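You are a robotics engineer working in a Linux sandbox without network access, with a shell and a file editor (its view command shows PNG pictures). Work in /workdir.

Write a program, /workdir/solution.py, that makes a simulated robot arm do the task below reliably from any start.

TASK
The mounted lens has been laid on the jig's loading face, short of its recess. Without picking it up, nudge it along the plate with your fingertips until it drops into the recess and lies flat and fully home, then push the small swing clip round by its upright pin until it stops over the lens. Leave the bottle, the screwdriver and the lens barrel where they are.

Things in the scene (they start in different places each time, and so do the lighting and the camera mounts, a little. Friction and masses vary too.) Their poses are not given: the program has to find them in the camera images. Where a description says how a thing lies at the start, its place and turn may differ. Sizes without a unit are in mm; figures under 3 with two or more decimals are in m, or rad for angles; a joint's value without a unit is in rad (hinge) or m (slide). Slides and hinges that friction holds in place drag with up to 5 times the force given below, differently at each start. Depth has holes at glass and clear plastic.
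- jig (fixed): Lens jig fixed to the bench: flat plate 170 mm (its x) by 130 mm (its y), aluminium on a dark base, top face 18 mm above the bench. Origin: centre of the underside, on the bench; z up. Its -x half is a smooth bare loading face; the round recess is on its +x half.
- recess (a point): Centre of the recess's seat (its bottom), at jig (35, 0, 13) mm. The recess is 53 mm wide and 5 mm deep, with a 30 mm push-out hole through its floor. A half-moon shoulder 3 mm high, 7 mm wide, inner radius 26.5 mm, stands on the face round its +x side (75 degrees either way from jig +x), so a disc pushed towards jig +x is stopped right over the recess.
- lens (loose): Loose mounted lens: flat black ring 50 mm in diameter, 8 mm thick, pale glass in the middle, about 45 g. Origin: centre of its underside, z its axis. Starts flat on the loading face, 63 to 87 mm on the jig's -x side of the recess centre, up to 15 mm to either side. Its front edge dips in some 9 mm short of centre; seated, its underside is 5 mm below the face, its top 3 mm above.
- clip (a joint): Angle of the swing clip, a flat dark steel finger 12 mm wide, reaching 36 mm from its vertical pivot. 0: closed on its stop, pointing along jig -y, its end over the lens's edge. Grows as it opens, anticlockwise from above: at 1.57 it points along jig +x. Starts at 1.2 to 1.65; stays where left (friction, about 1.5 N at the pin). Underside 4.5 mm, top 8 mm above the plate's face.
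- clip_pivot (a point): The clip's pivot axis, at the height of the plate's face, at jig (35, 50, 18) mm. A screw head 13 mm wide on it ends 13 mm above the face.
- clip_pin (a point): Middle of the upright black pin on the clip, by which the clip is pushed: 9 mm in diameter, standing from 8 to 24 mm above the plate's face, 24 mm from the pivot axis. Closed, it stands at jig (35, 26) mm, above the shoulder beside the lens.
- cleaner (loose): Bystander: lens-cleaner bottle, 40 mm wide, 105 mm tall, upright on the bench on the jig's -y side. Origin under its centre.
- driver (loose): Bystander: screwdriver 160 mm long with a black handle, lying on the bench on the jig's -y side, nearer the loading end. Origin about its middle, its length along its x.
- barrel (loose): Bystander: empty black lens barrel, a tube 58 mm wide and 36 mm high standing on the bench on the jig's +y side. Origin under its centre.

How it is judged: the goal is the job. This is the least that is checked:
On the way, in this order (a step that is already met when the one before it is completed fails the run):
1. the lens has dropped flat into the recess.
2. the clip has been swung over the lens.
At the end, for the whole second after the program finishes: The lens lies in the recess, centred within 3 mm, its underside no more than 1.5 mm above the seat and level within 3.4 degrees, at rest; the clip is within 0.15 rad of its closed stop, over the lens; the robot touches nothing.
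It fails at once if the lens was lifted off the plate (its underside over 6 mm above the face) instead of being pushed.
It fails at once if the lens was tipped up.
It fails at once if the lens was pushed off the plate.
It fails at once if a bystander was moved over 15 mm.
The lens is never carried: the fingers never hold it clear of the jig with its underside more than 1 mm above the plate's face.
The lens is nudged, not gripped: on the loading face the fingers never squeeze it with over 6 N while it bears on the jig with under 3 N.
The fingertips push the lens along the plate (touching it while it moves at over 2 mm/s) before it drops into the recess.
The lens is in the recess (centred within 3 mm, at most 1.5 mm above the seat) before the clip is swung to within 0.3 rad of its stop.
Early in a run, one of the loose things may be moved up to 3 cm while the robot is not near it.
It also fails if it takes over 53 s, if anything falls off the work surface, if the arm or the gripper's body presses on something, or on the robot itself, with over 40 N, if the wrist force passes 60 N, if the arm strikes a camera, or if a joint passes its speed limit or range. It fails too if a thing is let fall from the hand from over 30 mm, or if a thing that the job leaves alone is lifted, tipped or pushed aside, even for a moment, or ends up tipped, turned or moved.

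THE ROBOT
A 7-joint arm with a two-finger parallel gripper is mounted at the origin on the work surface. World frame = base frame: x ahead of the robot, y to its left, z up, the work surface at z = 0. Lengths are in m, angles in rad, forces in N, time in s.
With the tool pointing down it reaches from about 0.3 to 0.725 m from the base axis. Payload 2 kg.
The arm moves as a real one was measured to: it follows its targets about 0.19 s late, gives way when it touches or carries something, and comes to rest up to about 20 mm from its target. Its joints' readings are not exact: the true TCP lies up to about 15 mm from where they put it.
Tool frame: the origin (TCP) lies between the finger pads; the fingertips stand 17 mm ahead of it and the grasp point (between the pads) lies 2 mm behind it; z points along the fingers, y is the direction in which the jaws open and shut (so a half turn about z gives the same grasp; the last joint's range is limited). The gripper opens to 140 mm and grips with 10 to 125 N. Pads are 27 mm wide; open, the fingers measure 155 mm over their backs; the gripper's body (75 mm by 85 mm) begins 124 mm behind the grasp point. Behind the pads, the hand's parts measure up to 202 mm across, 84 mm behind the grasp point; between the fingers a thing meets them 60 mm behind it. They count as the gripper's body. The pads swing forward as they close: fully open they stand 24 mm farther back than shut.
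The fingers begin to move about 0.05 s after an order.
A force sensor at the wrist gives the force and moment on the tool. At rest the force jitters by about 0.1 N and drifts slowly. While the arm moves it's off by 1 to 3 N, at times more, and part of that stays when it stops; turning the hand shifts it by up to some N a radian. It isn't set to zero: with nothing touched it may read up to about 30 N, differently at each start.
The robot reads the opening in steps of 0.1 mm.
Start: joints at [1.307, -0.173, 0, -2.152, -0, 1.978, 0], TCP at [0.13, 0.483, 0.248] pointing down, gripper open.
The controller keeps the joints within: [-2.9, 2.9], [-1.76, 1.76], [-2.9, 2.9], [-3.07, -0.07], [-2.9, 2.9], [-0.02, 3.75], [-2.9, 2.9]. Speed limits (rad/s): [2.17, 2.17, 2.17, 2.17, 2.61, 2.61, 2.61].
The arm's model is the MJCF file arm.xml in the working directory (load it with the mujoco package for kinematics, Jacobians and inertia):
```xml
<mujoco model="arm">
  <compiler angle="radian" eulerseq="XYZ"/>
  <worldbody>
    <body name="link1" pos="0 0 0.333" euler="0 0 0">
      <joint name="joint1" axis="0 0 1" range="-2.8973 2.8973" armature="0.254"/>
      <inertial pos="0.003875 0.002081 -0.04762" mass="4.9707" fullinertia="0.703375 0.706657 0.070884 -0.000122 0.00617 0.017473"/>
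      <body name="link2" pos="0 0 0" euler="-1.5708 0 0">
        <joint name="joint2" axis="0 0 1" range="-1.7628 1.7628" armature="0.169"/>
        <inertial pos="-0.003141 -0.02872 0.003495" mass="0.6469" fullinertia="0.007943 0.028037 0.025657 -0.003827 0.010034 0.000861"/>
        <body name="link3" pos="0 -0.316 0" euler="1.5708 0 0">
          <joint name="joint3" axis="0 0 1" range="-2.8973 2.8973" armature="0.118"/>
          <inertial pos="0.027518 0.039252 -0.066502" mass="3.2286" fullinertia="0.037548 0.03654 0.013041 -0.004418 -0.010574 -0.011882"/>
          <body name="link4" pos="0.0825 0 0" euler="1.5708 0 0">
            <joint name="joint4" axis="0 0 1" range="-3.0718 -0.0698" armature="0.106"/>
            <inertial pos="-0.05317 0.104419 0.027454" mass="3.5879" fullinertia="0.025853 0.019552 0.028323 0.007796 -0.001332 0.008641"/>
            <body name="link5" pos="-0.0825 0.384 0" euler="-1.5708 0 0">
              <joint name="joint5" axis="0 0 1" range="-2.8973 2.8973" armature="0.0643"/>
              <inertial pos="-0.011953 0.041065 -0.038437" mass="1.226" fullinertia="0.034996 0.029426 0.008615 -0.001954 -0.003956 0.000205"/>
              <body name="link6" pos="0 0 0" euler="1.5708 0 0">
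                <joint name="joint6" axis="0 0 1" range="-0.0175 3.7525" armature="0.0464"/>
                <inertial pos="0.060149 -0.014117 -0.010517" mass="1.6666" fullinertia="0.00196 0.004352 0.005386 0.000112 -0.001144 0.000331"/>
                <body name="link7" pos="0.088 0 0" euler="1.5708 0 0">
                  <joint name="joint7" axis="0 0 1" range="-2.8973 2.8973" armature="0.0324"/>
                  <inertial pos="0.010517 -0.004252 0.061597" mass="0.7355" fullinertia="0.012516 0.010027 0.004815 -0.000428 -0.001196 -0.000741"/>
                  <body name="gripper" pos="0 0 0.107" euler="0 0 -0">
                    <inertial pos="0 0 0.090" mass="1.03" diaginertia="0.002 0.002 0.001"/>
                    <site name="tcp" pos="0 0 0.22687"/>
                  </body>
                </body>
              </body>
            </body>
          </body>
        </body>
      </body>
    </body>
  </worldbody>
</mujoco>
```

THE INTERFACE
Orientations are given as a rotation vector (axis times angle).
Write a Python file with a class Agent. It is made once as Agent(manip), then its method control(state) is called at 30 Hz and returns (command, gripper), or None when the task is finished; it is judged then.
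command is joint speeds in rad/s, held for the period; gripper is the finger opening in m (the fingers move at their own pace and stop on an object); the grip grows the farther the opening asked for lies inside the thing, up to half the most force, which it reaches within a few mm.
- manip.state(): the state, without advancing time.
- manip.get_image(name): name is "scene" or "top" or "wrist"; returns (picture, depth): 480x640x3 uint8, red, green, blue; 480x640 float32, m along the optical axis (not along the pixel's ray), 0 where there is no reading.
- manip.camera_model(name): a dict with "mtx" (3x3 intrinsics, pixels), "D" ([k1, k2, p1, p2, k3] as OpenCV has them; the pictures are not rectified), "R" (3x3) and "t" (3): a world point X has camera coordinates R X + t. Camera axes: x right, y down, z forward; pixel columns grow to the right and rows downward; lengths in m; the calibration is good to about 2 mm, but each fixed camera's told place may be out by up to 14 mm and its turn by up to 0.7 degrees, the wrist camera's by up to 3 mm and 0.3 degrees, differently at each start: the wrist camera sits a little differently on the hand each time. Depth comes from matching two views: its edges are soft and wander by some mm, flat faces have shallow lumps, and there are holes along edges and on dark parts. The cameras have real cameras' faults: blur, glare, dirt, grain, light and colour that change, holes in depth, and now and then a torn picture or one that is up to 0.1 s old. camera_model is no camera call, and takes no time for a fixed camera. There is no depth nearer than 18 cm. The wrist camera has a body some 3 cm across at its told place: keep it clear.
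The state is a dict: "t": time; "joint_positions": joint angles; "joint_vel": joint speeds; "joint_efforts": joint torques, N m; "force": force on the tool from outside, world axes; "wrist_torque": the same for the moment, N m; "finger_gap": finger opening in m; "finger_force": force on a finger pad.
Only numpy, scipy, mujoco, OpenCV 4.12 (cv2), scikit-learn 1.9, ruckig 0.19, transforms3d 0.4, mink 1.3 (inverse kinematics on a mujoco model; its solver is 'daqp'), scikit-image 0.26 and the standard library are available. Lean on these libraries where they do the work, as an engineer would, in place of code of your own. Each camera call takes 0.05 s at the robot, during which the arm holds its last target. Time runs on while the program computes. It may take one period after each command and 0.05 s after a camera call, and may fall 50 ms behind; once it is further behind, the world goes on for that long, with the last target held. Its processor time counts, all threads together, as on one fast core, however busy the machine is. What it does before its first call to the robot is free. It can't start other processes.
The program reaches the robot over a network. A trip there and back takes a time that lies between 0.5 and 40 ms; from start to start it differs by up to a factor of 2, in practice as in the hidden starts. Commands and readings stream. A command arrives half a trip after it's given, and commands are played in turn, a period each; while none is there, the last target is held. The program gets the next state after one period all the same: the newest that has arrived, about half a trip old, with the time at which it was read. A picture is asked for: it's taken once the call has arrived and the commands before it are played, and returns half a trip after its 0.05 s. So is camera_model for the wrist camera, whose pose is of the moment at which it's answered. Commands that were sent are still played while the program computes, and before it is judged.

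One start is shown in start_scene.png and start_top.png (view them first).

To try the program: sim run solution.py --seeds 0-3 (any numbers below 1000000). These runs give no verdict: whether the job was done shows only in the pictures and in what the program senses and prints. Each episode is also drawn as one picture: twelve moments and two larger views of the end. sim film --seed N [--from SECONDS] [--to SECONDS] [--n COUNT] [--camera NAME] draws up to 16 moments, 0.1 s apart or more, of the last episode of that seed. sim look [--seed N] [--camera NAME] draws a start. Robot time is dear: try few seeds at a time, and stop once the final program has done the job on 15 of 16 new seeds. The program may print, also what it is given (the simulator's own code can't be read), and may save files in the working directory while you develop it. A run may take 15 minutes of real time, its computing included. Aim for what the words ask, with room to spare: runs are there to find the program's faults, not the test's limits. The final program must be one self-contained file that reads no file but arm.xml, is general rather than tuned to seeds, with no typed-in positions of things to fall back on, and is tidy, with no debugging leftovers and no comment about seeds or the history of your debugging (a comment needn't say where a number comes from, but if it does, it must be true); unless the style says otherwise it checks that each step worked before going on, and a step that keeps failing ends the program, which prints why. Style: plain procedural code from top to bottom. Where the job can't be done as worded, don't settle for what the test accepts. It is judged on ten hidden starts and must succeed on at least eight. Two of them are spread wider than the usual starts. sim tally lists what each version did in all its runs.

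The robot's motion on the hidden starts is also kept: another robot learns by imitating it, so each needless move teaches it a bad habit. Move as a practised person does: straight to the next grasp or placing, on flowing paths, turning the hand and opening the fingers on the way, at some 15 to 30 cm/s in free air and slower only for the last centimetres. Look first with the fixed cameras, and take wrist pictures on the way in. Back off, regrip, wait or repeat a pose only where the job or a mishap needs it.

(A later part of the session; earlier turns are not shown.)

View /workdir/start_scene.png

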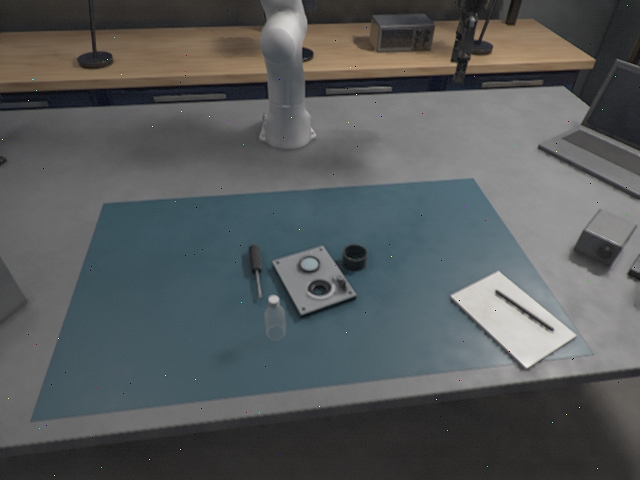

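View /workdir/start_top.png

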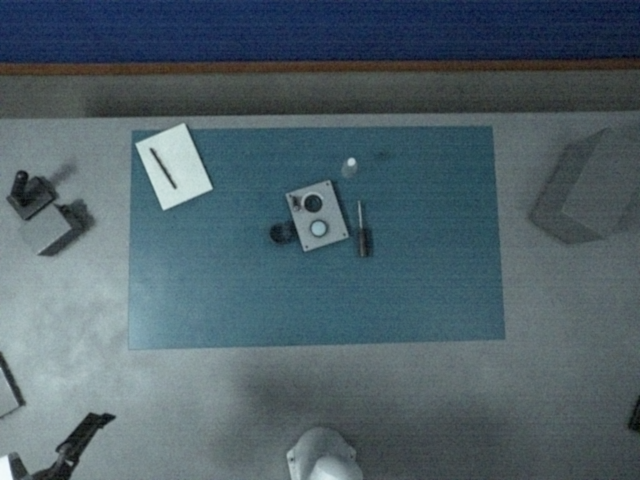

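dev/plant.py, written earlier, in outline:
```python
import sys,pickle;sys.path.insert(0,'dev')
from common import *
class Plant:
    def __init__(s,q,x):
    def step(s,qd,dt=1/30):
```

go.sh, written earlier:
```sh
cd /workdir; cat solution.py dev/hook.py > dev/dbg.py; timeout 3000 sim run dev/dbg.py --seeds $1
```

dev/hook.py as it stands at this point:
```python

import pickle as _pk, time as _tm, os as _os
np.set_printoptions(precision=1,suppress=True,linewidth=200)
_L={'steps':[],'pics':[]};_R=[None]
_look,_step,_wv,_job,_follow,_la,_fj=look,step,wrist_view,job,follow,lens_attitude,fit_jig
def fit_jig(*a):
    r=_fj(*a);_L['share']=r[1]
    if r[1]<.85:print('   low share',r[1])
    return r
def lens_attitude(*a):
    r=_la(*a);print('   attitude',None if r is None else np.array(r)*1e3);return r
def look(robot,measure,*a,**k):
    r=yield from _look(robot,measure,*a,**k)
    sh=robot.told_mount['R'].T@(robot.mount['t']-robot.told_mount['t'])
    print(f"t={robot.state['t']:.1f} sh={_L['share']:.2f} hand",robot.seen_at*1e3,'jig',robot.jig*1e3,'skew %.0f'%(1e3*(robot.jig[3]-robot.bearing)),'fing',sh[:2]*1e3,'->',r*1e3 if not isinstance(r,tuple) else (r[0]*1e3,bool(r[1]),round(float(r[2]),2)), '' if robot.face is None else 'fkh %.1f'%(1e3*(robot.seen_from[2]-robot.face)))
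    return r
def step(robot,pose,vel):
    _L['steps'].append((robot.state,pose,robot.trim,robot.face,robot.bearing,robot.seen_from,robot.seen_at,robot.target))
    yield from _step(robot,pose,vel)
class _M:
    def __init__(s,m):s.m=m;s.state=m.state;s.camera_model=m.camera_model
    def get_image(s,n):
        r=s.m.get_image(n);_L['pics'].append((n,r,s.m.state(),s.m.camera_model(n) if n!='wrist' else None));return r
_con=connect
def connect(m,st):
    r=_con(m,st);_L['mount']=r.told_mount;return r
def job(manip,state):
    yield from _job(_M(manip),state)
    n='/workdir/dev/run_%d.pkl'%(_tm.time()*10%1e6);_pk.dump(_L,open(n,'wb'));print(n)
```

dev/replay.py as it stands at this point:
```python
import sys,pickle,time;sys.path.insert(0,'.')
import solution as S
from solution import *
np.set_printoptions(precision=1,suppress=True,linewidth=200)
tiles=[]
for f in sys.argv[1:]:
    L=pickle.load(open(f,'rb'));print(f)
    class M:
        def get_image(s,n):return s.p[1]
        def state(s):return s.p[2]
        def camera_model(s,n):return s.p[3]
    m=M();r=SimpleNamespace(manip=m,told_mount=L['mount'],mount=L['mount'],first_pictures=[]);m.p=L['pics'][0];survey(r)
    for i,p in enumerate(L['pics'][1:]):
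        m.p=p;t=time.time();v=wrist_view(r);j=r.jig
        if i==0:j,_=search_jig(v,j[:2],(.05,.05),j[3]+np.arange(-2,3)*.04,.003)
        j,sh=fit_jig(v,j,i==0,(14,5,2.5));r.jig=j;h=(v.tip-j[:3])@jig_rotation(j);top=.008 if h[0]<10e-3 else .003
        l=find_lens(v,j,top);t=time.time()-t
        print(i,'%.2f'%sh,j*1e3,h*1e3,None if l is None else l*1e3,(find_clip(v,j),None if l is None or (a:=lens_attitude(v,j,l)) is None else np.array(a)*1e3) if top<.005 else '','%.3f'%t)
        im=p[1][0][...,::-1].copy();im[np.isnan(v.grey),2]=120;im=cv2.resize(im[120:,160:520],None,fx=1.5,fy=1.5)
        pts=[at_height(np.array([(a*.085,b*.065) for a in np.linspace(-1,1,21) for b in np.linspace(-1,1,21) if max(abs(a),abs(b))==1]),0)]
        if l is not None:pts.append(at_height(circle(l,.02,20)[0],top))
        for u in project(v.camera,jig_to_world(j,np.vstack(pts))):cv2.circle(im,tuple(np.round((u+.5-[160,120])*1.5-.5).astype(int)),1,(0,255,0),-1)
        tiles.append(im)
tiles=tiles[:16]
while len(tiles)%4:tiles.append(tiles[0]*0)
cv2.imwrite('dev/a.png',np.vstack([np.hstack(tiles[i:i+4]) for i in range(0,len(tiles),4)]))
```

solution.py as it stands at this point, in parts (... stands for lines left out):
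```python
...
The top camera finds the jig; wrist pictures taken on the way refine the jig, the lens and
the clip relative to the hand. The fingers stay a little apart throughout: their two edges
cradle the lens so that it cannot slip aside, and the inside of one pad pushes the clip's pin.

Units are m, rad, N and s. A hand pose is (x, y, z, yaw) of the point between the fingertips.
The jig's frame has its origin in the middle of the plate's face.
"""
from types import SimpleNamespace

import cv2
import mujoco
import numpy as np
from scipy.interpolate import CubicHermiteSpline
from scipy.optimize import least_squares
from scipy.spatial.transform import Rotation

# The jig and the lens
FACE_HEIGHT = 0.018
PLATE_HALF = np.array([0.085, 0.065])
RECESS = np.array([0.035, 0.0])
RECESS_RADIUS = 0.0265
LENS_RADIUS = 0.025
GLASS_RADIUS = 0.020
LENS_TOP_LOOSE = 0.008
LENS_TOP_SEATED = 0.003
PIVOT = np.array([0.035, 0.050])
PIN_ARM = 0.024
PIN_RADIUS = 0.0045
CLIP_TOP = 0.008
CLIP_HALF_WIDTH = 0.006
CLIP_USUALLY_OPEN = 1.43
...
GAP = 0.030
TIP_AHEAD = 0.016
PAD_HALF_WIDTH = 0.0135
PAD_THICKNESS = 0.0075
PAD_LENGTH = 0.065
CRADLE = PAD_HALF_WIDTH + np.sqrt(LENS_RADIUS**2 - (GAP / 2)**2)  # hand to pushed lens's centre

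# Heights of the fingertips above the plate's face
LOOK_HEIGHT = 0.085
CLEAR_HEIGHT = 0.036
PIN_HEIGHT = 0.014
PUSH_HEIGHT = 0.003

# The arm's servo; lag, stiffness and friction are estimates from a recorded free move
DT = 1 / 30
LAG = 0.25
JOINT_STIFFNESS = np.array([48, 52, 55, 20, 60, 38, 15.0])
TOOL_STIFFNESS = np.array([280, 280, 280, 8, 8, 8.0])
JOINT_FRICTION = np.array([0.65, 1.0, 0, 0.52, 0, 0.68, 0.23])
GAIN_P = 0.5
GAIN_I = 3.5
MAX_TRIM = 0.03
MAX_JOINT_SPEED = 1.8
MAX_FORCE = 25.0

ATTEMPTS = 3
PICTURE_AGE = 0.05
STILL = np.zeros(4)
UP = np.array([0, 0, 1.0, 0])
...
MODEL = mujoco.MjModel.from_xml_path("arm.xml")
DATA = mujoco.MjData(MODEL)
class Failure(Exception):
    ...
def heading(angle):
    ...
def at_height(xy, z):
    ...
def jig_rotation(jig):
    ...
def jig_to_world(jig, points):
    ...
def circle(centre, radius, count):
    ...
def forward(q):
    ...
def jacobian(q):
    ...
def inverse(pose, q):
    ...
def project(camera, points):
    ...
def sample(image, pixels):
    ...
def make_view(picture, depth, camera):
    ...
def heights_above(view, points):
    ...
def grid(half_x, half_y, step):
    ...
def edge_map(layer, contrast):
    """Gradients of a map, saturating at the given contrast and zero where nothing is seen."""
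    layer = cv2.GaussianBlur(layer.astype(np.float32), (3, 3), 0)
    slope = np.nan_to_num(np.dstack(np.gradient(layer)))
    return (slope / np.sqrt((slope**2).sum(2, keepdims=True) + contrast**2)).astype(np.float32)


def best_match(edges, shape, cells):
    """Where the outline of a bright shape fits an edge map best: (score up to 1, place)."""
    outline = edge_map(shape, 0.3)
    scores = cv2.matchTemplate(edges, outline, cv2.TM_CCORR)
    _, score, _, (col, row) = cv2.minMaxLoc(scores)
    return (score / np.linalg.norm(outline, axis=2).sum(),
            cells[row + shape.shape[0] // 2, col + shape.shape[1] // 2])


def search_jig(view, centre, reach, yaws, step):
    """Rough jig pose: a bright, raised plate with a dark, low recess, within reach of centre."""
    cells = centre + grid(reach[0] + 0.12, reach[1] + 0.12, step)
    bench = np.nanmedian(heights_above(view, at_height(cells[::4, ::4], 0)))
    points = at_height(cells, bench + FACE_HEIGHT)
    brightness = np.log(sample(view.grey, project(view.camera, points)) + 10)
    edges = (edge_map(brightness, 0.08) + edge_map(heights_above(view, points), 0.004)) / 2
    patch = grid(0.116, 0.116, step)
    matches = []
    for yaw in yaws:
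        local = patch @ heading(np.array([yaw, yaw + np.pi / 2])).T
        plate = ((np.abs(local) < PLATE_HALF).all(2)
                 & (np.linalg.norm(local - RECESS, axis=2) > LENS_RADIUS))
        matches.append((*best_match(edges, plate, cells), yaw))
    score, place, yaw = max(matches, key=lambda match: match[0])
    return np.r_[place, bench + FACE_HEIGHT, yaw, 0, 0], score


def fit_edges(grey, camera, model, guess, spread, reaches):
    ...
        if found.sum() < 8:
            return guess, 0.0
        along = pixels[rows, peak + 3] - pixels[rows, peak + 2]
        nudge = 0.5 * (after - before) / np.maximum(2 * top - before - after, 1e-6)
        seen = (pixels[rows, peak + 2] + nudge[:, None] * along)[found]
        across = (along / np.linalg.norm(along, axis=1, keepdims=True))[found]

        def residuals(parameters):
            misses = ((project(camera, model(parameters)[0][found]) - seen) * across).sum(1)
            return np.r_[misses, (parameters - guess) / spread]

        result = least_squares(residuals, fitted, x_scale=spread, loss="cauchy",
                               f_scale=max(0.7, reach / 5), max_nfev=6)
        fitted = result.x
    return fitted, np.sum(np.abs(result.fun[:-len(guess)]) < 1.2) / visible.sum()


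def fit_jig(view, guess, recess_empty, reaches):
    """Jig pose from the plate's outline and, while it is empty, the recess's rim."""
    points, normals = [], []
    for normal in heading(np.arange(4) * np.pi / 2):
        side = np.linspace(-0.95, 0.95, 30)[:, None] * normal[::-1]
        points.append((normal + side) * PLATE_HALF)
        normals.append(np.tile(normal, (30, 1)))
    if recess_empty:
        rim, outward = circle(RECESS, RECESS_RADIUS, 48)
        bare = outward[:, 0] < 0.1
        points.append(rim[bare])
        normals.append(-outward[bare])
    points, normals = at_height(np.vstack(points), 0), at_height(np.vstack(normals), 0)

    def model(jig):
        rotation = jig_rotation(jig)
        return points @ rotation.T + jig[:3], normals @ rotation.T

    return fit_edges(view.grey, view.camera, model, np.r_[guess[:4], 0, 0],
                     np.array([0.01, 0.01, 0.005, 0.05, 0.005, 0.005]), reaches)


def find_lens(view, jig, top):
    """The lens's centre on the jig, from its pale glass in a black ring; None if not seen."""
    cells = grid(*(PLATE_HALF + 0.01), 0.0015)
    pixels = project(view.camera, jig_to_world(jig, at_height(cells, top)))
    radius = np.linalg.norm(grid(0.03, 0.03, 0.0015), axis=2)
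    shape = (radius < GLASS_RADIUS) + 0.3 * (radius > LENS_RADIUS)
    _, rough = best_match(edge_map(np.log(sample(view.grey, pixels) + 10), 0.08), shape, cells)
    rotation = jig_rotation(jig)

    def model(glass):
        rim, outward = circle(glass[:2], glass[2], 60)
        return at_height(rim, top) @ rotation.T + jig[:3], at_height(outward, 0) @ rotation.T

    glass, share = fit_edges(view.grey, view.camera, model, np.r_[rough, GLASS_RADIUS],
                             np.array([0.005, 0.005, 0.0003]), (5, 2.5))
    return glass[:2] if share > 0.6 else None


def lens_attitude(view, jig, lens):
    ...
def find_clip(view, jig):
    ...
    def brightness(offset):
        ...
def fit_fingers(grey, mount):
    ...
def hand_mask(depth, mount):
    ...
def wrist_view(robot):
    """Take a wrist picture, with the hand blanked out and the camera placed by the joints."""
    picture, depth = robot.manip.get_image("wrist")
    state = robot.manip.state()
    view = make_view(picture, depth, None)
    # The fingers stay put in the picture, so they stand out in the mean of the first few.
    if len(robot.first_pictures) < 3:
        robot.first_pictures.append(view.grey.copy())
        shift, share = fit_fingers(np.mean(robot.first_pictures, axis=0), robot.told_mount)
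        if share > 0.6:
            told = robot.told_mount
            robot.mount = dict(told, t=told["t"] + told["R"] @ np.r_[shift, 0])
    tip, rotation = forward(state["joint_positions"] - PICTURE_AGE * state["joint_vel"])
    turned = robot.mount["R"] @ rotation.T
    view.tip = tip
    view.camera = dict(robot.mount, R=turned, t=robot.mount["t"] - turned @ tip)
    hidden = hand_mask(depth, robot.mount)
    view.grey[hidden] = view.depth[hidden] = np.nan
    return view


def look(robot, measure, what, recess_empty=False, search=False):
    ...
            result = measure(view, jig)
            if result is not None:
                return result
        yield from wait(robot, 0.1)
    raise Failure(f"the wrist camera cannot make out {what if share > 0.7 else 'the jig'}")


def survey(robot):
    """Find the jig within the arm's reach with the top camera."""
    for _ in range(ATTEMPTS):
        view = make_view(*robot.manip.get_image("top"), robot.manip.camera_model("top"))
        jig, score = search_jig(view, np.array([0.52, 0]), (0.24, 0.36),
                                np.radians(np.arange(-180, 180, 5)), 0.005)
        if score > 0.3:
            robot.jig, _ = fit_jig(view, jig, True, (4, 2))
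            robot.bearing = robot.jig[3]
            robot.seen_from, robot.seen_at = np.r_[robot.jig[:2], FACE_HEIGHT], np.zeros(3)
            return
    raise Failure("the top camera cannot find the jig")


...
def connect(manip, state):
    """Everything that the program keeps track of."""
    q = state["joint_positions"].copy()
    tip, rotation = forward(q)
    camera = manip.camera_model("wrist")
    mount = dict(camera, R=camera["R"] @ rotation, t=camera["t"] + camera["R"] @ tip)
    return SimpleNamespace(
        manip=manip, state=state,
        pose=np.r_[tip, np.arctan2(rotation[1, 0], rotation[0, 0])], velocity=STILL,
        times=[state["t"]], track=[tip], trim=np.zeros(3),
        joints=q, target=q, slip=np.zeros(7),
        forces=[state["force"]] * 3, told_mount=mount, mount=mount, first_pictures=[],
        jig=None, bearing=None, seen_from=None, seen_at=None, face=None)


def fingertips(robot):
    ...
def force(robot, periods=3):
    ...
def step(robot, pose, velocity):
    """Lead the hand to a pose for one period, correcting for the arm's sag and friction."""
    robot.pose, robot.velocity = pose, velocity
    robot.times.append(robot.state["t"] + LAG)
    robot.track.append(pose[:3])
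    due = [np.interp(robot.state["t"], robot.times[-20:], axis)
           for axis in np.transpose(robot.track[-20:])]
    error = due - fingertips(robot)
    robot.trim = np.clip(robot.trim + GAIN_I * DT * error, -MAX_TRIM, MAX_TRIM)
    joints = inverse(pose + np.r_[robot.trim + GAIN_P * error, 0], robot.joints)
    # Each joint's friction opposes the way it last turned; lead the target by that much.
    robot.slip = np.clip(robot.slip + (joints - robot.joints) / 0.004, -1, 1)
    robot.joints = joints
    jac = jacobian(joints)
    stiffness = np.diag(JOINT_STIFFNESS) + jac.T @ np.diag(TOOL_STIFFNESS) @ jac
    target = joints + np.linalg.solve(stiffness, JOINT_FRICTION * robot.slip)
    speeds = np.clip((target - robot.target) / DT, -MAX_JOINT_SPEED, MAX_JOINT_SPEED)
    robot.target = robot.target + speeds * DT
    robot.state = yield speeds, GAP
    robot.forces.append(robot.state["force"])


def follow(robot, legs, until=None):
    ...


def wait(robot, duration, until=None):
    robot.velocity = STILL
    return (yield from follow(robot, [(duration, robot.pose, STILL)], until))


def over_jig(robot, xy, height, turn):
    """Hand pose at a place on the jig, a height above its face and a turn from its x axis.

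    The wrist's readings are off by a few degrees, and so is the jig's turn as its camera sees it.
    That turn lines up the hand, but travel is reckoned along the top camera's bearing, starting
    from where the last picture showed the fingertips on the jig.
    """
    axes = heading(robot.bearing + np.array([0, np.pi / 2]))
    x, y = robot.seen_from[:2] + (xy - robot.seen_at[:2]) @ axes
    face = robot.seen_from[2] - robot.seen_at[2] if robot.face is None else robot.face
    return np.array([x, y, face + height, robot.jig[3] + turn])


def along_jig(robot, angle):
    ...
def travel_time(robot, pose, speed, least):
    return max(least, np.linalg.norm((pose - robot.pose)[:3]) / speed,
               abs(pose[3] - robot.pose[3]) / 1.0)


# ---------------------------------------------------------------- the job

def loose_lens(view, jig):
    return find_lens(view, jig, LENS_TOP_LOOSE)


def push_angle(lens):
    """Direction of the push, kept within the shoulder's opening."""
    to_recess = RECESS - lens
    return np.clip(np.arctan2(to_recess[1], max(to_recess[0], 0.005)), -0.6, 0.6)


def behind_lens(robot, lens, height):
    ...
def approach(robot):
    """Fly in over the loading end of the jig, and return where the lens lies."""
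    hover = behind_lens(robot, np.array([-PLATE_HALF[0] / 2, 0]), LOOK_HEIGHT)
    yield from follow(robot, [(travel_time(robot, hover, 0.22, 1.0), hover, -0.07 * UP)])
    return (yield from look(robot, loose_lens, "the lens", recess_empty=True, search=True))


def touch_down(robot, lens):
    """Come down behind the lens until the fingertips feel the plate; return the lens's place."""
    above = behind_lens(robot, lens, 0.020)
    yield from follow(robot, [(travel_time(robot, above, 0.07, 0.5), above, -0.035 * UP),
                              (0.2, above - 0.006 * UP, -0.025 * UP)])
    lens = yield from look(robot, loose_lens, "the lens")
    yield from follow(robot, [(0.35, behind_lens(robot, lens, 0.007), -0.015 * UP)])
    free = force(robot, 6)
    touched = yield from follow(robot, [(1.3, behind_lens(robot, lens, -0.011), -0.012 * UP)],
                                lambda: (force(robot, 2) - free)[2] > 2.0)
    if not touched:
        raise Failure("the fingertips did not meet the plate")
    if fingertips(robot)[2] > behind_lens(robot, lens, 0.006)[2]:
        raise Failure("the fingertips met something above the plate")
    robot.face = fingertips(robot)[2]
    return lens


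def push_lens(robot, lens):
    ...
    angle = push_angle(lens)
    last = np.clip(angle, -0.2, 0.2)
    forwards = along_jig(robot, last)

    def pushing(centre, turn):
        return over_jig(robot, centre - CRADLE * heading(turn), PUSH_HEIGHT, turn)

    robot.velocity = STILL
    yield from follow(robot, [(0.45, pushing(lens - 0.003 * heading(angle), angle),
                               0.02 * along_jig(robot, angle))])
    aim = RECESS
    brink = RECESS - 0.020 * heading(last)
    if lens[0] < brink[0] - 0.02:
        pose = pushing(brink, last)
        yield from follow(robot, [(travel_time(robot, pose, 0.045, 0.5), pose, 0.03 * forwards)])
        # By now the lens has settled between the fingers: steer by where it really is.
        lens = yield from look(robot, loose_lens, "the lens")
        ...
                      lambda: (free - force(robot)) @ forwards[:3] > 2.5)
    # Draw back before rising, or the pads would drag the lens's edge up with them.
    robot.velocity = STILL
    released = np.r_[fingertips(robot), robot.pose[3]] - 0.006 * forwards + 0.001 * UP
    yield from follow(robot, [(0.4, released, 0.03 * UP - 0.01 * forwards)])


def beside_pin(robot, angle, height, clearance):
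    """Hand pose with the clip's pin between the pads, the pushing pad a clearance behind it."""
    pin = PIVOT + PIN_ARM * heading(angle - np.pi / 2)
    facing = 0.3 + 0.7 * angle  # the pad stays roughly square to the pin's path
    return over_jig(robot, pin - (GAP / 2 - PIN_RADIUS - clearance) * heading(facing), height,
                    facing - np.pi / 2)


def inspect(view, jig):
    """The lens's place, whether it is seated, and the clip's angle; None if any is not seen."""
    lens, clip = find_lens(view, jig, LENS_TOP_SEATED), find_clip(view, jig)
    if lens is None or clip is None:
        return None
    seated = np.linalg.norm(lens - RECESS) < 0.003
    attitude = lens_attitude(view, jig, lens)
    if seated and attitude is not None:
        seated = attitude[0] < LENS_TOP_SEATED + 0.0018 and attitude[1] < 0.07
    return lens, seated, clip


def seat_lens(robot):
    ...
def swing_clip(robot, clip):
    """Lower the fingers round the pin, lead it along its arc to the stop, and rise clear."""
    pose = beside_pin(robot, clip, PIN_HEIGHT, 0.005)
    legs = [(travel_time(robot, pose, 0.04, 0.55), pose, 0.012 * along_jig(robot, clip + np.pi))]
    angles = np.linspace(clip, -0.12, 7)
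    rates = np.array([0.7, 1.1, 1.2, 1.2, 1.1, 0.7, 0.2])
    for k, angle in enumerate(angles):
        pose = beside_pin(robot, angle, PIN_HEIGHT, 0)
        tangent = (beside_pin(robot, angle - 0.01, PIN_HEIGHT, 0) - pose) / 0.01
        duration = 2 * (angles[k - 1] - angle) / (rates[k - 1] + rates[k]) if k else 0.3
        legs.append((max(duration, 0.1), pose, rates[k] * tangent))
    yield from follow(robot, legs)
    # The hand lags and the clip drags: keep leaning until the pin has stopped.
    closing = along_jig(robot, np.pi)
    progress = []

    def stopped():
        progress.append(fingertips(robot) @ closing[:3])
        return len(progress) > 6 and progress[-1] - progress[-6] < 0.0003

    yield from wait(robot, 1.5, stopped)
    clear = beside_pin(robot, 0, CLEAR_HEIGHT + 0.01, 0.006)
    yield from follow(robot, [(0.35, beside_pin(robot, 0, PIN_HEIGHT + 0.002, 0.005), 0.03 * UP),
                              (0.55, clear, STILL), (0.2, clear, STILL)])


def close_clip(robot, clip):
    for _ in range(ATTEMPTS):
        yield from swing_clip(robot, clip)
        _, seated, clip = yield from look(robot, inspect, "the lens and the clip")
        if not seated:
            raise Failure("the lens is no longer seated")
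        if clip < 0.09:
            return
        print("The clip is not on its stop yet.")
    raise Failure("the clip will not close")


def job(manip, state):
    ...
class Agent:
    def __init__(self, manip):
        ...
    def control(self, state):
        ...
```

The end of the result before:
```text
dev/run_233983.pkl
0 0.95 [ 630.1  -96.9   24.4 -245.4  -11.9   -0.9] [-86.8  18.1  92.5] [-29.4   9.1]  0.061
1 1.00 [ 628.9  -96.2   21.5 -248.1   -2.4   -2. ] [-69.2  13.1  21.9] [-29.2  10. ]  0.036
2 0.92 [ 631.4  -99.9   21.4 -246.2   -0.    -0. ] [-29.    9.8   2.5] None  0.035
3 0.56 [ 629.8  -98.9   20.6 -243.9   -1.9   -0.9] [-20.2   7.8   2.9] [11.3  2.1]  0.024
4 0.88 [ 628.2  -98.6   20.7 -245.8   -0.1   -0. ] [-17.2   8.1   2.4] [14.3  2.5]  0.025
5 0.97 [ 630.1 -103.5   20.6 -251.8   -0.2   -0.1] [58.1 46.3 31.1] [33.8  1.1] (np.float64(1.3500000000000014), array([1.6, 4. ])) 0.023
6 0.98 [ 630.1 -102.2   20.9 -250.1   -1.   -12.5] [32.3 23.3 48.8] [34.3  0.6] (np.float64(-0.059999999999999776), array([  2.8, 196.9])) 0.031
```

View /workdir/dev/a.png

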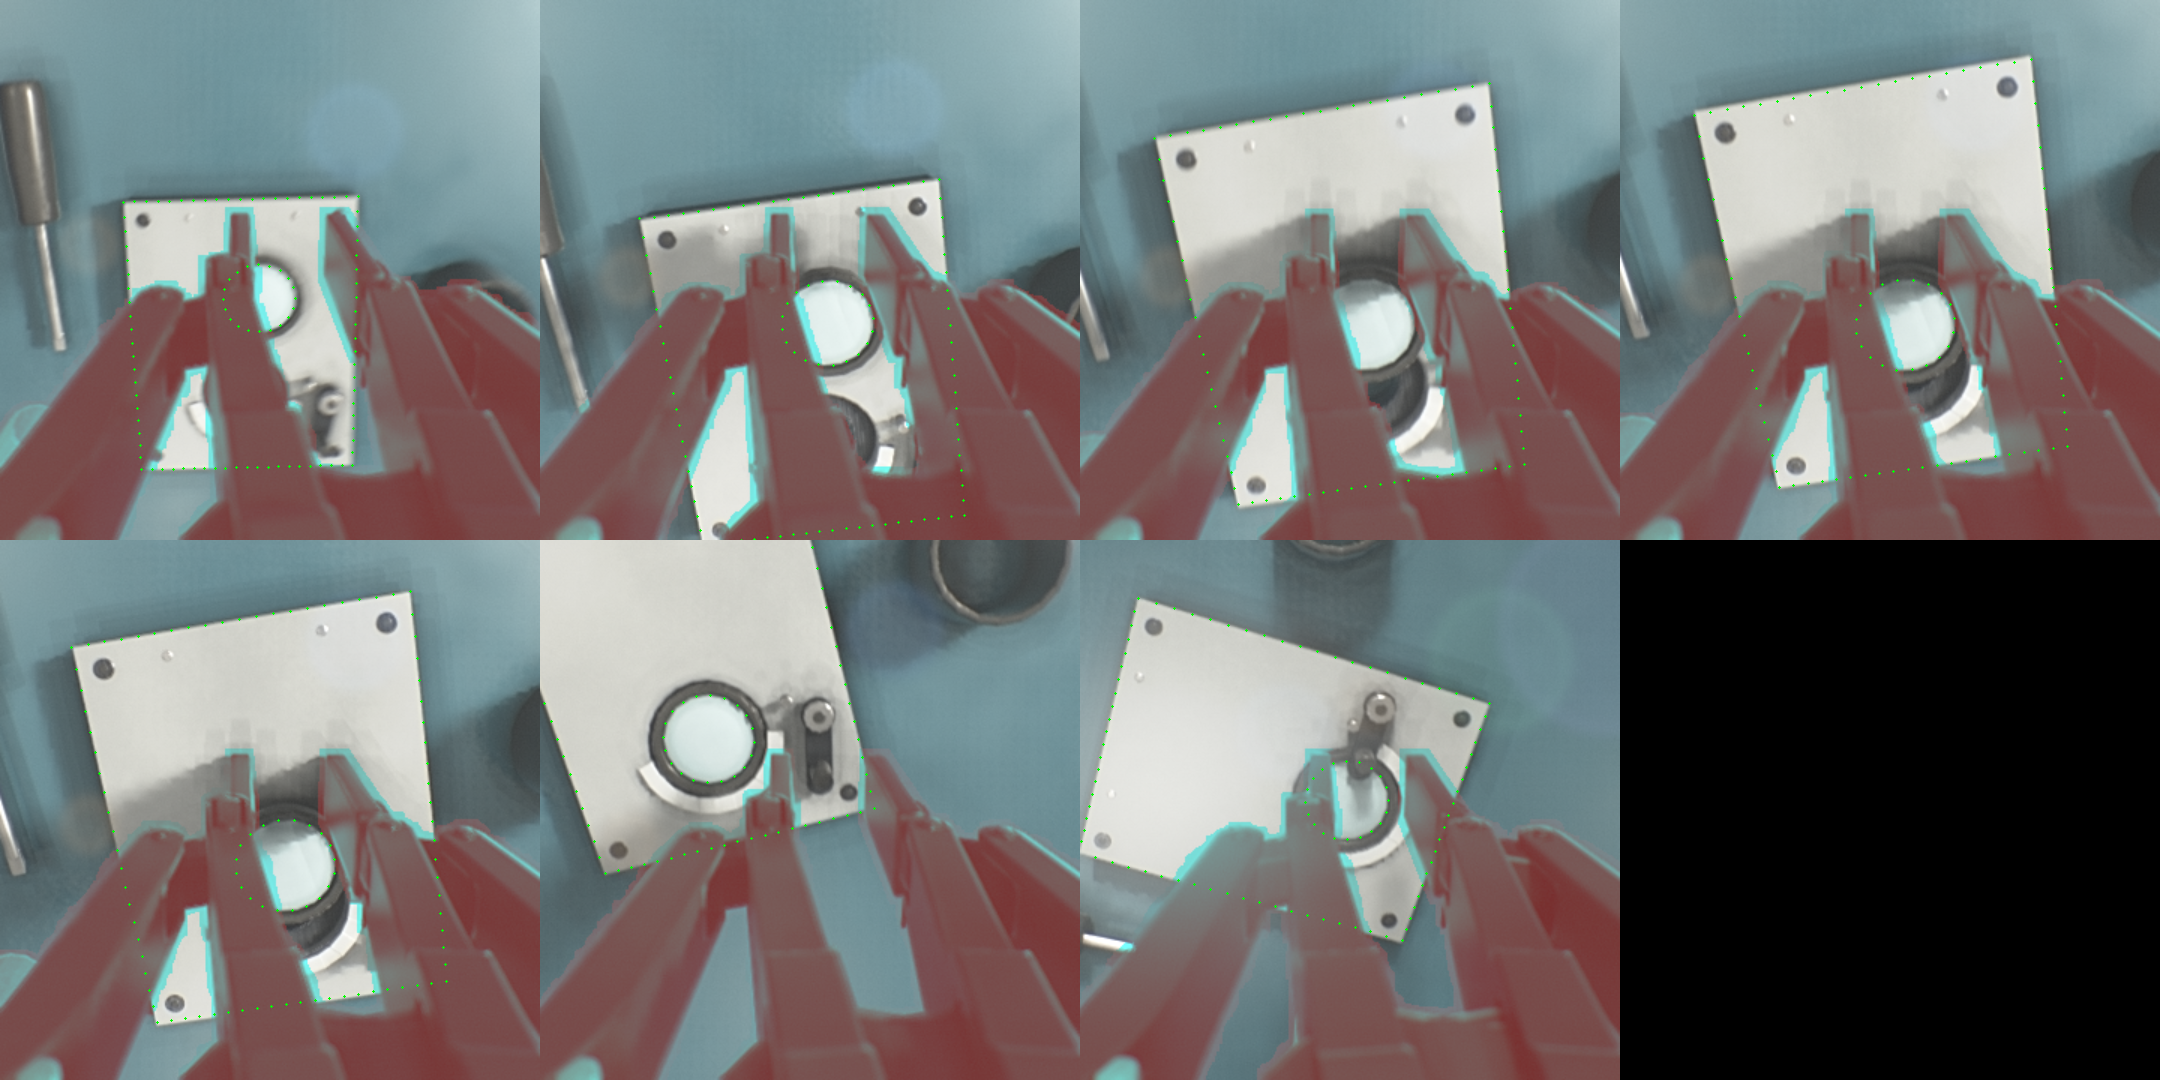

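```bash
cd /workdir; cat > dev/ed.py <<'E'
s=open('/workdir/solution.py').read()
def rep(a,b):
    global s
    assert s.count(a)==1,a
    s=s.replace(a,b)
def between(a,b,new):
    global s
    i=s.index(a);j=s.index(b,i);s=s[:i]+new+s[j:]
def save():open('/workdir/solution.py','w').write(s)
E
python - <<'E'
exec(open('dev/ed.py').read())
between("        def residuals(parameters):","def fit_jig",'''        def misses(scaled):
            fitted_points = model(guess + scaled * spread)[0][found]
            return ((project(camera, fitted_points) - seen) * across).sum(1)

        # Linearise, then reweight ever more strictly so that stray edges lose their say.
        start = (fitted - guess) / spread
        slopes = approx_fprime(start, misses, 1e-3)
        offsets = misses(start) - slopes @ start
        scaled = start
        for tolerance in np.geomspace(reach, max(0.7, reach / 8), 8):
            weighted = slopes.T / (1 + ((offsets + slopes @ scaled) / tolerance)**2)**2
            scaled = np.linalg.solve(weighted @ slopes + np.eye(len(guess)), -weighted @ offsets)
        fitted = guess + scaled * spread
    return fitted, np.sum(np.abs(misses(scaled)) < 1.2) / visible.sum()


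''')
rep("import least_squares","import approx_fprime")
rep("    return glass[:2] if share","    print('   lens',rough*1e3,glass*1e3,share)\n    return glass[:2] if share")
save()
E
OMP_NUM_THREADS=1 python dev/replay.py dev/run_233983.pkl
cat > dev/refit.py <<'E'
from plant import *
from scipy.optimize import least_squares
np.set_printoptions(precision=3,suppress=True,linewidth=200)
def load(f):
    S=pickle.load(open(f,'rb'))['steps']
    t=np.array([s[0]['t'] for s in S]);t[0]=t[1]-1/30
    return t,np.array([s[0]['joint_positions'] for s in S]),np.array([s[-1] for s in S]),np.array([s[0]['force'] for s in S]),np.array([s[0]['finger_force'] for s in S])
t,q,qd,F,ff=load(sys.argv[1]);F=F-np.median(F,0);F[ff<.4]=0
x0=np.load('dev/x.npy');x0[9]=5
sc=np.r_[x0[:14]*.5,150,8,15,2,.05,x0[19:26]*.3,np.ones(7)]
def res(x):
    P=Plant(q[0],x);o=[]
    for i in range(len(t)-1):
        P.b=x[26:33]-P.J[:3].T@F[i+1]
        a=P.step(qd[i+1])
        if t[i+1]-t[i]>.05:a=P.step(qd[i+1],round((t[i+1]-t[i]-1/30)*300)/300)
        o.append(a-q[i+1])
    return np.r_[np.ravel(o)*1e3,8*(x-x0)/sc]
print(res(x0)[:-33].reshape(-1,7).std(0))
r=least_squares(lambda z:res(x0+(z-1)*sc),np.ones(33),diff_step=1e-2,max_nfev=15);x=x0+(r.x-1)*sc
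print(x,r.fun[:-33].reshape(-1,7).std(0));np.save('dev/x2.npy',x)
E
OMP_NUM_THREADS=1 timeout 300 python dev/refit.py dev/run_233983.pkl
```

```text
dev/run_233983.pkl
   lens [-30.   9.] [-29.6   8.9  20. ] 1.0
0 1.00 [ 629.7  -96.7   25.3 -246.4   -3.1   -1.5] [-87.2  17.8  90.9] [-29.6   8.9]  0.048
   lens [-28.5   9. ] [-29.1   9.9  19.8] 1.0
1 1.00 [ 628.9  -96.2   21.5 -248.    -1.5   -1.2] [-69.1  13.1  21.8] [-29.1   9.9]  0.028
   lens [-55.5 -43.5] [-58.1 -43.   20. ] 0.21666666666666667
2 0.92 [ 631.4  -99.8   20.7 -245.5   -1.3   -0.1] [-28.9   9.7   3.3] None  0.027
   lens [12.   1.5] [12.3  2.2 19.8] 0.9629629629629629
3 1.00 [ 628.5  -98.7   21.3 -246.2   -8.2   -0.3] [-18.8   7.9   2.4] [12.3  2.2]  0.020
   lens [13.5  1.5] [14.   2.5 19.8] 0.9629629629629629
4 1.00 [ 628.3  -98.6   21.3 -245.7   -7.1   -0.4] [-17.2   8.1   1.9] [14.   2.5]  0.021
   lens [34.5  0. ] [33.8  1.1 19.6] 0.9666666666666667
5 1.00 [ 630.1 -103.5   20.7 -251.2   -3.6   -2. ] [58.2 46.2 31. ] [33.8  1.1] (np.float64(1.3500000000000014), array([1.6, 3.9])) 0.020
   lens [34.5  0. ] [33.6  0.5 19.9] 0.7647058823529411
6 0.98 [ 630.2 -102.2   21.  -249.7    1.2   -4.2] [32.1 23.7 48.5] [33.6  0.5] (np.float64(-0.059999999999999776), array([  2.8, 196.8])) 0.021
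[1.697 2.926 1.776 3.174 0.725 4.793 1.835]
[ 85.386  47.96   14.922  17.821  72.519  28.293  11.164  12.285   8.598   6.572   4.248   4.415   3.934   1.498 178.264   5.211  18.347   0.88    0.065   0.901   1.111   0.621   0.489   0.876
   0.673   0.222  -0.028  -0.673  -0.024   0.255  -0.395  -0.107  -0.023] [1.31  2.833 2.103 2.58  0.682 2.747 0.875]
```

```bash
cd /workdir; python - <<'E'
exec(open('dev/ed.py').read())
rep("    print('   lens',rough*1e3,glass*1e3,share)\n","")
rep("GAIN_I = 3.5","GAIN_I = 3.0")
rep("PIN_HEIGHT = 0.014","PIN_HEIGHT = 0.015")
between("def best_match","def search_jig",'''def best_match(edges, shape, cells, visible=None):
    """Where the outline of a bright shape fits an edge map best: (score up to 1, place).

    With a map of what is visible, a shape that is partly hidden is not marked down for it.
    """
    outline = edge_map(shape, 0.3)
    weights = np.linalg.norm(outline, axis=2)
    total = weights.sum()
    if visible is not None:
        total = np.maximum(cv2.matchTemplate(visible.astype(np.float32), weights, cv2.TM_CCORR),
                           0.4 * total)
    _, score, _, (col, row) = cv2.minMaxLoc(cv2.matchTemplate(edges, outline, cv2.TM_CCORR) / total)
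    return score, cells[row + shape.shape[0] // 2, col + shape.shape[1] // 2]


''')
between("def find_lens","    rotation = jig_rotation(jig)\n\n    def model(glass)",'''def find_lens(view, jig, top=LENS_TOP_LOOSE, near=(0, 0), reach=(0.07, 0.05)):
    """The lens's centre on the jig, from its pale glass in a black ring; None if not seen."""
    cells = near + grid(reach[0] + 0.03, reach[1] + 0.03, 0.0015)
    grey = sample(view.grey, project(view.camera, jig_to_world(jig, at_height(cells, top))))
    radius = np.linalg.norm(grid(0.03, 0.03, 0.0015), axis=2)
    shape = (radius < GLASS_RADIUS) + 0.3 * (radius > LENS_RADIUS)
    _, rough = best_match(edge_map(np.log(grey + 10), 0.15), shape, cells, np.isfinite(grey))
''')
rep("    view.tip = tip\n","    view.tip, view.yaw = tip, np.arctan2(rotation[1, 0], rotation[0, 0])\n")
between("def look(","def survey",'''def glance(robot, measure, search=False):
    """Update the jig's pose from one wrist picture; return measure(view, jig), or None."""
    view = wrist_view(robot)
    jig = robot.jig
    if search:
        jig, _ = search_jig(view, jig[:2], (0.05, 0.05), jig[3] + np.arange(-2, 3) * 0.04, 0.003)
    jig, share = fit_jig(view, jig, (14, 5, 2.5))
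    if share < 0.7:
        return None
    robot.jig = jig
    robot.seen_from = view.tip
    robot.seen_at = np.r_[(view.tip - jig[:3]) @ jig_rotation(jig), view.yaw - jig[3]]
    return measure(view, jig)


def look(robot, measure, what, search=False):
    """Glance until the measurement succeeds, halting if the first picture will not do."""
    for attempt in range(5):
        result = glance(robot, measure, search or attempt > 1)
        if result is not None:
            return result
        yield from wait(robot, 0.1)
    raise Failure(f"the wrist camera cannot make out {what}")


''')
between("def fit_jig","    def model(jig)",'''def fit_jig(view, guess, reaches):
    """Jig pose from the outline of its plate."""
    normals = np.repeat(heading(np.arange(4) * np.pi / 2), 30, axis=0)
    along = np.tile(np.linspace(-0.95, 0.95, 30), 4)[:, None] * normals[:, ::-1]
    points, normals = at_height((normals + along) * PLATE_HALF, 0), at_height(normals, 0)

''')
rep("RECESS_RADIUS = 0.0265\n","")
rep("fit_jig(view, jig, True, (4, 2))","fit_jig(view, jig, (4, 2))")
rep("FACE_HEIGHT], np.zeros(3)","FACE_HEIGHT], np.zeros(4)")
rep("trim=np.zeros(3),","trim=np.zeros(3), strain=np.zeros(3),")
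rep("    joints = inverse(pose + np.r_[robot.trim + GAIN_P * error, 0], robot.joints)","    robot.strain = 0.6 * robot.strain\n    joints = inverse(pose + np.r_[robot.trim + robot.strain + GAIN_P * error, 0], robot.joints)")
rep("def over_jig",'''def ease_off(robot, free_trim):
    """Stop leaning on a contact: go on from where the hand really is, with its free-air trim."""
    tip = fingertips(robot)
    robot.strain = robot.pose[:3] + robot.trim - tip - free_trim
    robot.pose, robot.velocity, robot.trim = np.r_[tip, robot.pose[3]], STILL, free_trim
    robot.times, robot.track = [robot.state["t"]], [tip]


def over_jig''')
between("def loose_lens","def push_angle","")
rep('look(robot, loose_lens, "the lens", recess_empty=True, search=True)','look(robot, find_lens, "the jig and the lens", search=True)')
rep('''    lens = yield from look(robot, loose_lens, "the lens")
    yield from follow(robot, [(0.35''','''    lens = yield from look(robot, partial(find_lens, near=lens, reach=(0.035, 0.035)), "the lens")
    yield from follow(robot, [(0.35''')
rep("from types import","from functools import partial\nfrom types import")
rep("    robot.face = fingertips(robot)[2]\n","    robot.face = fingertips(robot)[2]\n    ease_off(robot, robot.trim)\n")
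between("    robot.velocity = STILL\n    yield from follow(robot, [(0.45","def beside_pin",'''    yield from follow(robot, [(0.35, pushing(lens - 0.003 * heading(angle), angle),
                               0.02 * along_jig(robot, angle))])
    aim = RECESS
    brink = RECESS - 0.020 * heading(last)
    if lens[0] < brink[0] - 0.02:
        pose = pushing(brink, last)
        yield from follow(robot, [(travel_time(robot, pose, 0.045, 0.5), pose, 0.03 * forwards)])
        # By now the lens has settled between the fingers: aim by where it really sits.
        lens = glance(robot, partial(find_lens, near=brink, reach=(0.025, 0.025)))
        if lens is not None:
            cradled = robot.seen_at[:2] + CRADLE * heading(robot.seen_at[3])
            aim = RECESS - np.clip(lens - cradled, -0.003, 0.003)
    pose = pushing(aim - 0.003 * heading(last), last)
    if (pose - robot.pose) @ forwards > 0.002:
        yield from follow(robot, [(travel_time(robot, pose, 0.022, 0.2), pose, 0.012 * forwards)])
    free = force(robot, 10)
    home = pushing(aim + 0.003 * heading(last), last)
    yield from follow(robot, [(1.2, home + 0.005 * forwards, 0.008 * forwards)],
                      lambda: ((free - force(robot)) @ forwards[:3] > 2.5
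                               or (fingertips(robot) - home[:3]) @ forwards[:3] > 0))
    # Draw back before rising, or the pads would drag the lens's edge up with them.
    ease_off(robot, robot.trim)
    yield from follow(robot, [(0.35, robot.pose - 0.006 * forwards + 0.002 * UP,
                               0.03 * UP - 0.01 * forwards)])


''')
rep("    pin = PIVOT + PIN_ARM * heading(angle - np.pi / 2)\n","    pin = PIVOT + (PIN_ARM + 0.002) * heading(angle - np.pi / 2)  # wide of the pivot's screw\n")
rep('''    lens, clip = find_lens(view, jig, LENS_TOP_SEATED), find_clip(view, jig)
''','''    lens, clip = find_lens(view, jig, LENS_TOP_SEATED), find_clip(view, jig)
''')
rep('''    pose = beside_pin(robot, clip, PIN_HEIGHT, 0.005)
''','''    free_trim = robot.trim
    pose = beside_pin(robot, clip, PIN_HEIGHT, 0.005)
''')
rep("    clear = beside_pin(","    ease_off(robot, free_trim)\n    clear = beside_pin(")
between("        _, seated, clip = yield from look","        if clip < 0.09",'''        clip = yield from look(robot, find_clip, "the clip")
''')
save()
h=open('dev/hook.py').read()
h=h.replace("=look,step","=glance,step").replace("def look(robot,measure,*a,**k):\n    r=yield from _look(robot,measure,*a,**k)","def glance(robot,measure,*a,**k):\n    r=_look(robot,measure,*a,**k)\n    if r is None: print('   GLANCE FAILED',robot.state['t']);return r").replace("robot.jig*1e3","robot.jig[:4]*1e3")
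open('dev/hook.py','w').write(h)
h=open('dev/replay.py').read().replace("j,i==0,(14","j,(14");open('dev/replay.py','w').write(h)
h=open('dev/tr.py').read().replace("+sa\n","+sa[:3]\n");open('dev/tr.py','w').write(h)
E
OMP_NUM_THREADS=1 python dev/replay.py dev/run_233983.pkl;  bash dev/go.sh 3-6
```

```text
dev/run_233983.pkl
0 1.00 [ 629.7  -96.7   25.4 -246.6   -3.2   -1.5] [-87.2  17.8  90.9] [-29.6   8.9]  0.053
1 1.00 [ 628.9  -96.2   21.5 -248.    -1.5   -1.2] [-69.1  13.1  21.8] [-29.2  10. ]  0.028
2 0.92 [ 631.4  -99.8   20.7 -245.4   -1.1   -0.1] [-28.9   9.7   3.2] [2.6 4.2]  0.030
3 1.00 [ 628.5  -98.7   21.3 -246.    -8.3   -0.4] [-18.9   7.9   2.4] [12.3  2.2]  0.018
4 1.00 [ 628.3  -98.6   21.3 -245.7   -7.1   -0.5] [-17.2   8.1   1.9] [14.   2.4]  0.018
5 1.00 [ 630.1 -103.5   20.7 -251.2   -3.6   -2. ] [58.2 46.2 31. ] [33.8  1.1] (np.float64(1.3500000000000014), array([1.6, 3.9])) 0.020
6 0.98 [ 630.2 -102.2   21.  -249.7    1.1   -4.2] [32.1 23.7 48.5] [33.6  0.5] (np.float64(-0.059999999999999776), array([  2.8, 196.9])) 0.022
seed 3: ran (15.52 s, 0.16 s of it while the program computed)
  peaks (forces smoothed over 0.04 s; joint_speed as a share of its limit): {'wrist_N': 7.47, 'joint_speed': 0.4}
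  printed:
    t=2.9 sh=1.00 hand [-91.1  12.3  88.4 -40.1] jig [506.6  26.5  27.4 345.9] skew 49 fing [-0.  -1.9] -> [-40.    7.9] 
    t=3.9 sh=1.00 hand [ -79.9    8.9   24.3 -101.8] jig [506.1  29.2  23.1 346.6] skew 49 fing [ 0. -2.] -> [-39.8   8.9] 
    t=6.9 sh=0.91 hand [ -26.1    6.6    1.6 -116.1] jig [507.2  27.4  22.2 346.3] skew 49 fing [ 0.1 -1.9] -> [5.1 2.3] fkh 2.8
       attitude [1.6 4. ]
    t=10.4 sh=1.00 hand [  58.7   43.8   31.1 -258. ] jig [511.8  23.9  22.8 340.6] skew 43 fing [ 0.1 -1.9] -> (array([32.8,  1.4]), True, 1.19) fkh 33.0
    t=14.2 sh=0.97 hand [   32.3    21.6    46.2 -1279.2] jig [510.4  25.5  23.4 344.1] skew 47 fing [ 0.1 -1.9] -> -89.9999999999998 fkh 48.5
    Done: the lens is seated and the clip is closed.
    /workdir/dev/run_235903.pkl
seed 4: ran (5.53 s, 0.17 s of it while the program computed)
  peaks (forces smoothed over 0.04 s; joint_speed as a share of its limit): {'wrist_N': 0.98, 'joint_speed': 0.39}
  printed:
       low share 0.28205128205128205
       GLANCE FAILED 2.7333
       GLANCE FAILED 2.9
       GLANCE FAILED 3.0667
       GLANCE FAILED 3.2333
       GLANCE FAILED 3.3917
    Stopped: the wrist camera cannot make out the jig and the lens.
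    /workdir/dev/run_235780.pkl
seed 5: ran (5.13 s, 0.16 s of it while the program computed)
  peaks (forces smoothed over 0.04 s; joint_speed as a share of its limit): {'wrist_N': 1.01, 'joint_speed': 0.35}
  printed:
       GLANCE FAILED 2.3583
       GLANCE FAILED 2.5167
       GLANCE FAILED 2.675
       GLANCE FAILED 2.8333
       GLANCE FAILED 2.9917
    Stopped: the wrist camera cannot make out the jig and the lens.
    /workdir/dev/run_235758.pkl
seed 6: ran (16.0 s, 0.17 s of it while the program computed)
  peaks (forces smoothed over 0.04 s; joint_speed as a share of its limit): {'wrist_N': 10.14, 'joint_speed': 0.37}
  printed:
    t=3.0 sh=0.98 hand [-99.4  15.4  88.1 -17.5] jig [579.   17.8  27.4  90. ] skew 35 fing [ 1.1 -3.2] -> [-36.7   5.8] 
    t=4.1 sh=1.00 hand [-74.6   3.7  23.1 -86.3] jig [576.5  22.1  24.   96.6] skew 41 fing [ 1.1 -3.2] -> [-36.4   6.8] 
    t=6.9 sh=0.91 hand [ -27.     4.8    0.6 -102.7] jig [577.3  21.1  23.1  99.3] skew 44 fing [ 1.  -2.4] -> [3.6 1.7] fkh 2.8
       attitude [1.4 9.8]
    t=10.5 sh=1.00 hand [  58.1   45.5   28.9 -255.2] jig [581.7  16.5  24.   91.6] skew 36 fing [ 1.  -2.4] -> (array([32.5,  0.3]), True, 1.48) fkh 32.2
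    t=14.6 sh=0.97 hand [   31.9    22.2    45.1 -1279.3] jig [581.5  18.2  24.2  95. ] skew 40 fing [ 1.  -2.4] -> -69.99999999999979 fkh 48.3
    Done: the lens is seated and the clip is closed.
    /workdir/dev/run_235921.pkl
seed 3 drawn, picture: /workdir/pics/film_14_3.png
seed 4 drawn, picture: /workdir/pics/film_14_4.png
seed 5 drawn, picture: /workdir/pics/film_14_5.png
seed 6 drawn, picture: /workdir/pics/film_14_6.png
4 run
```

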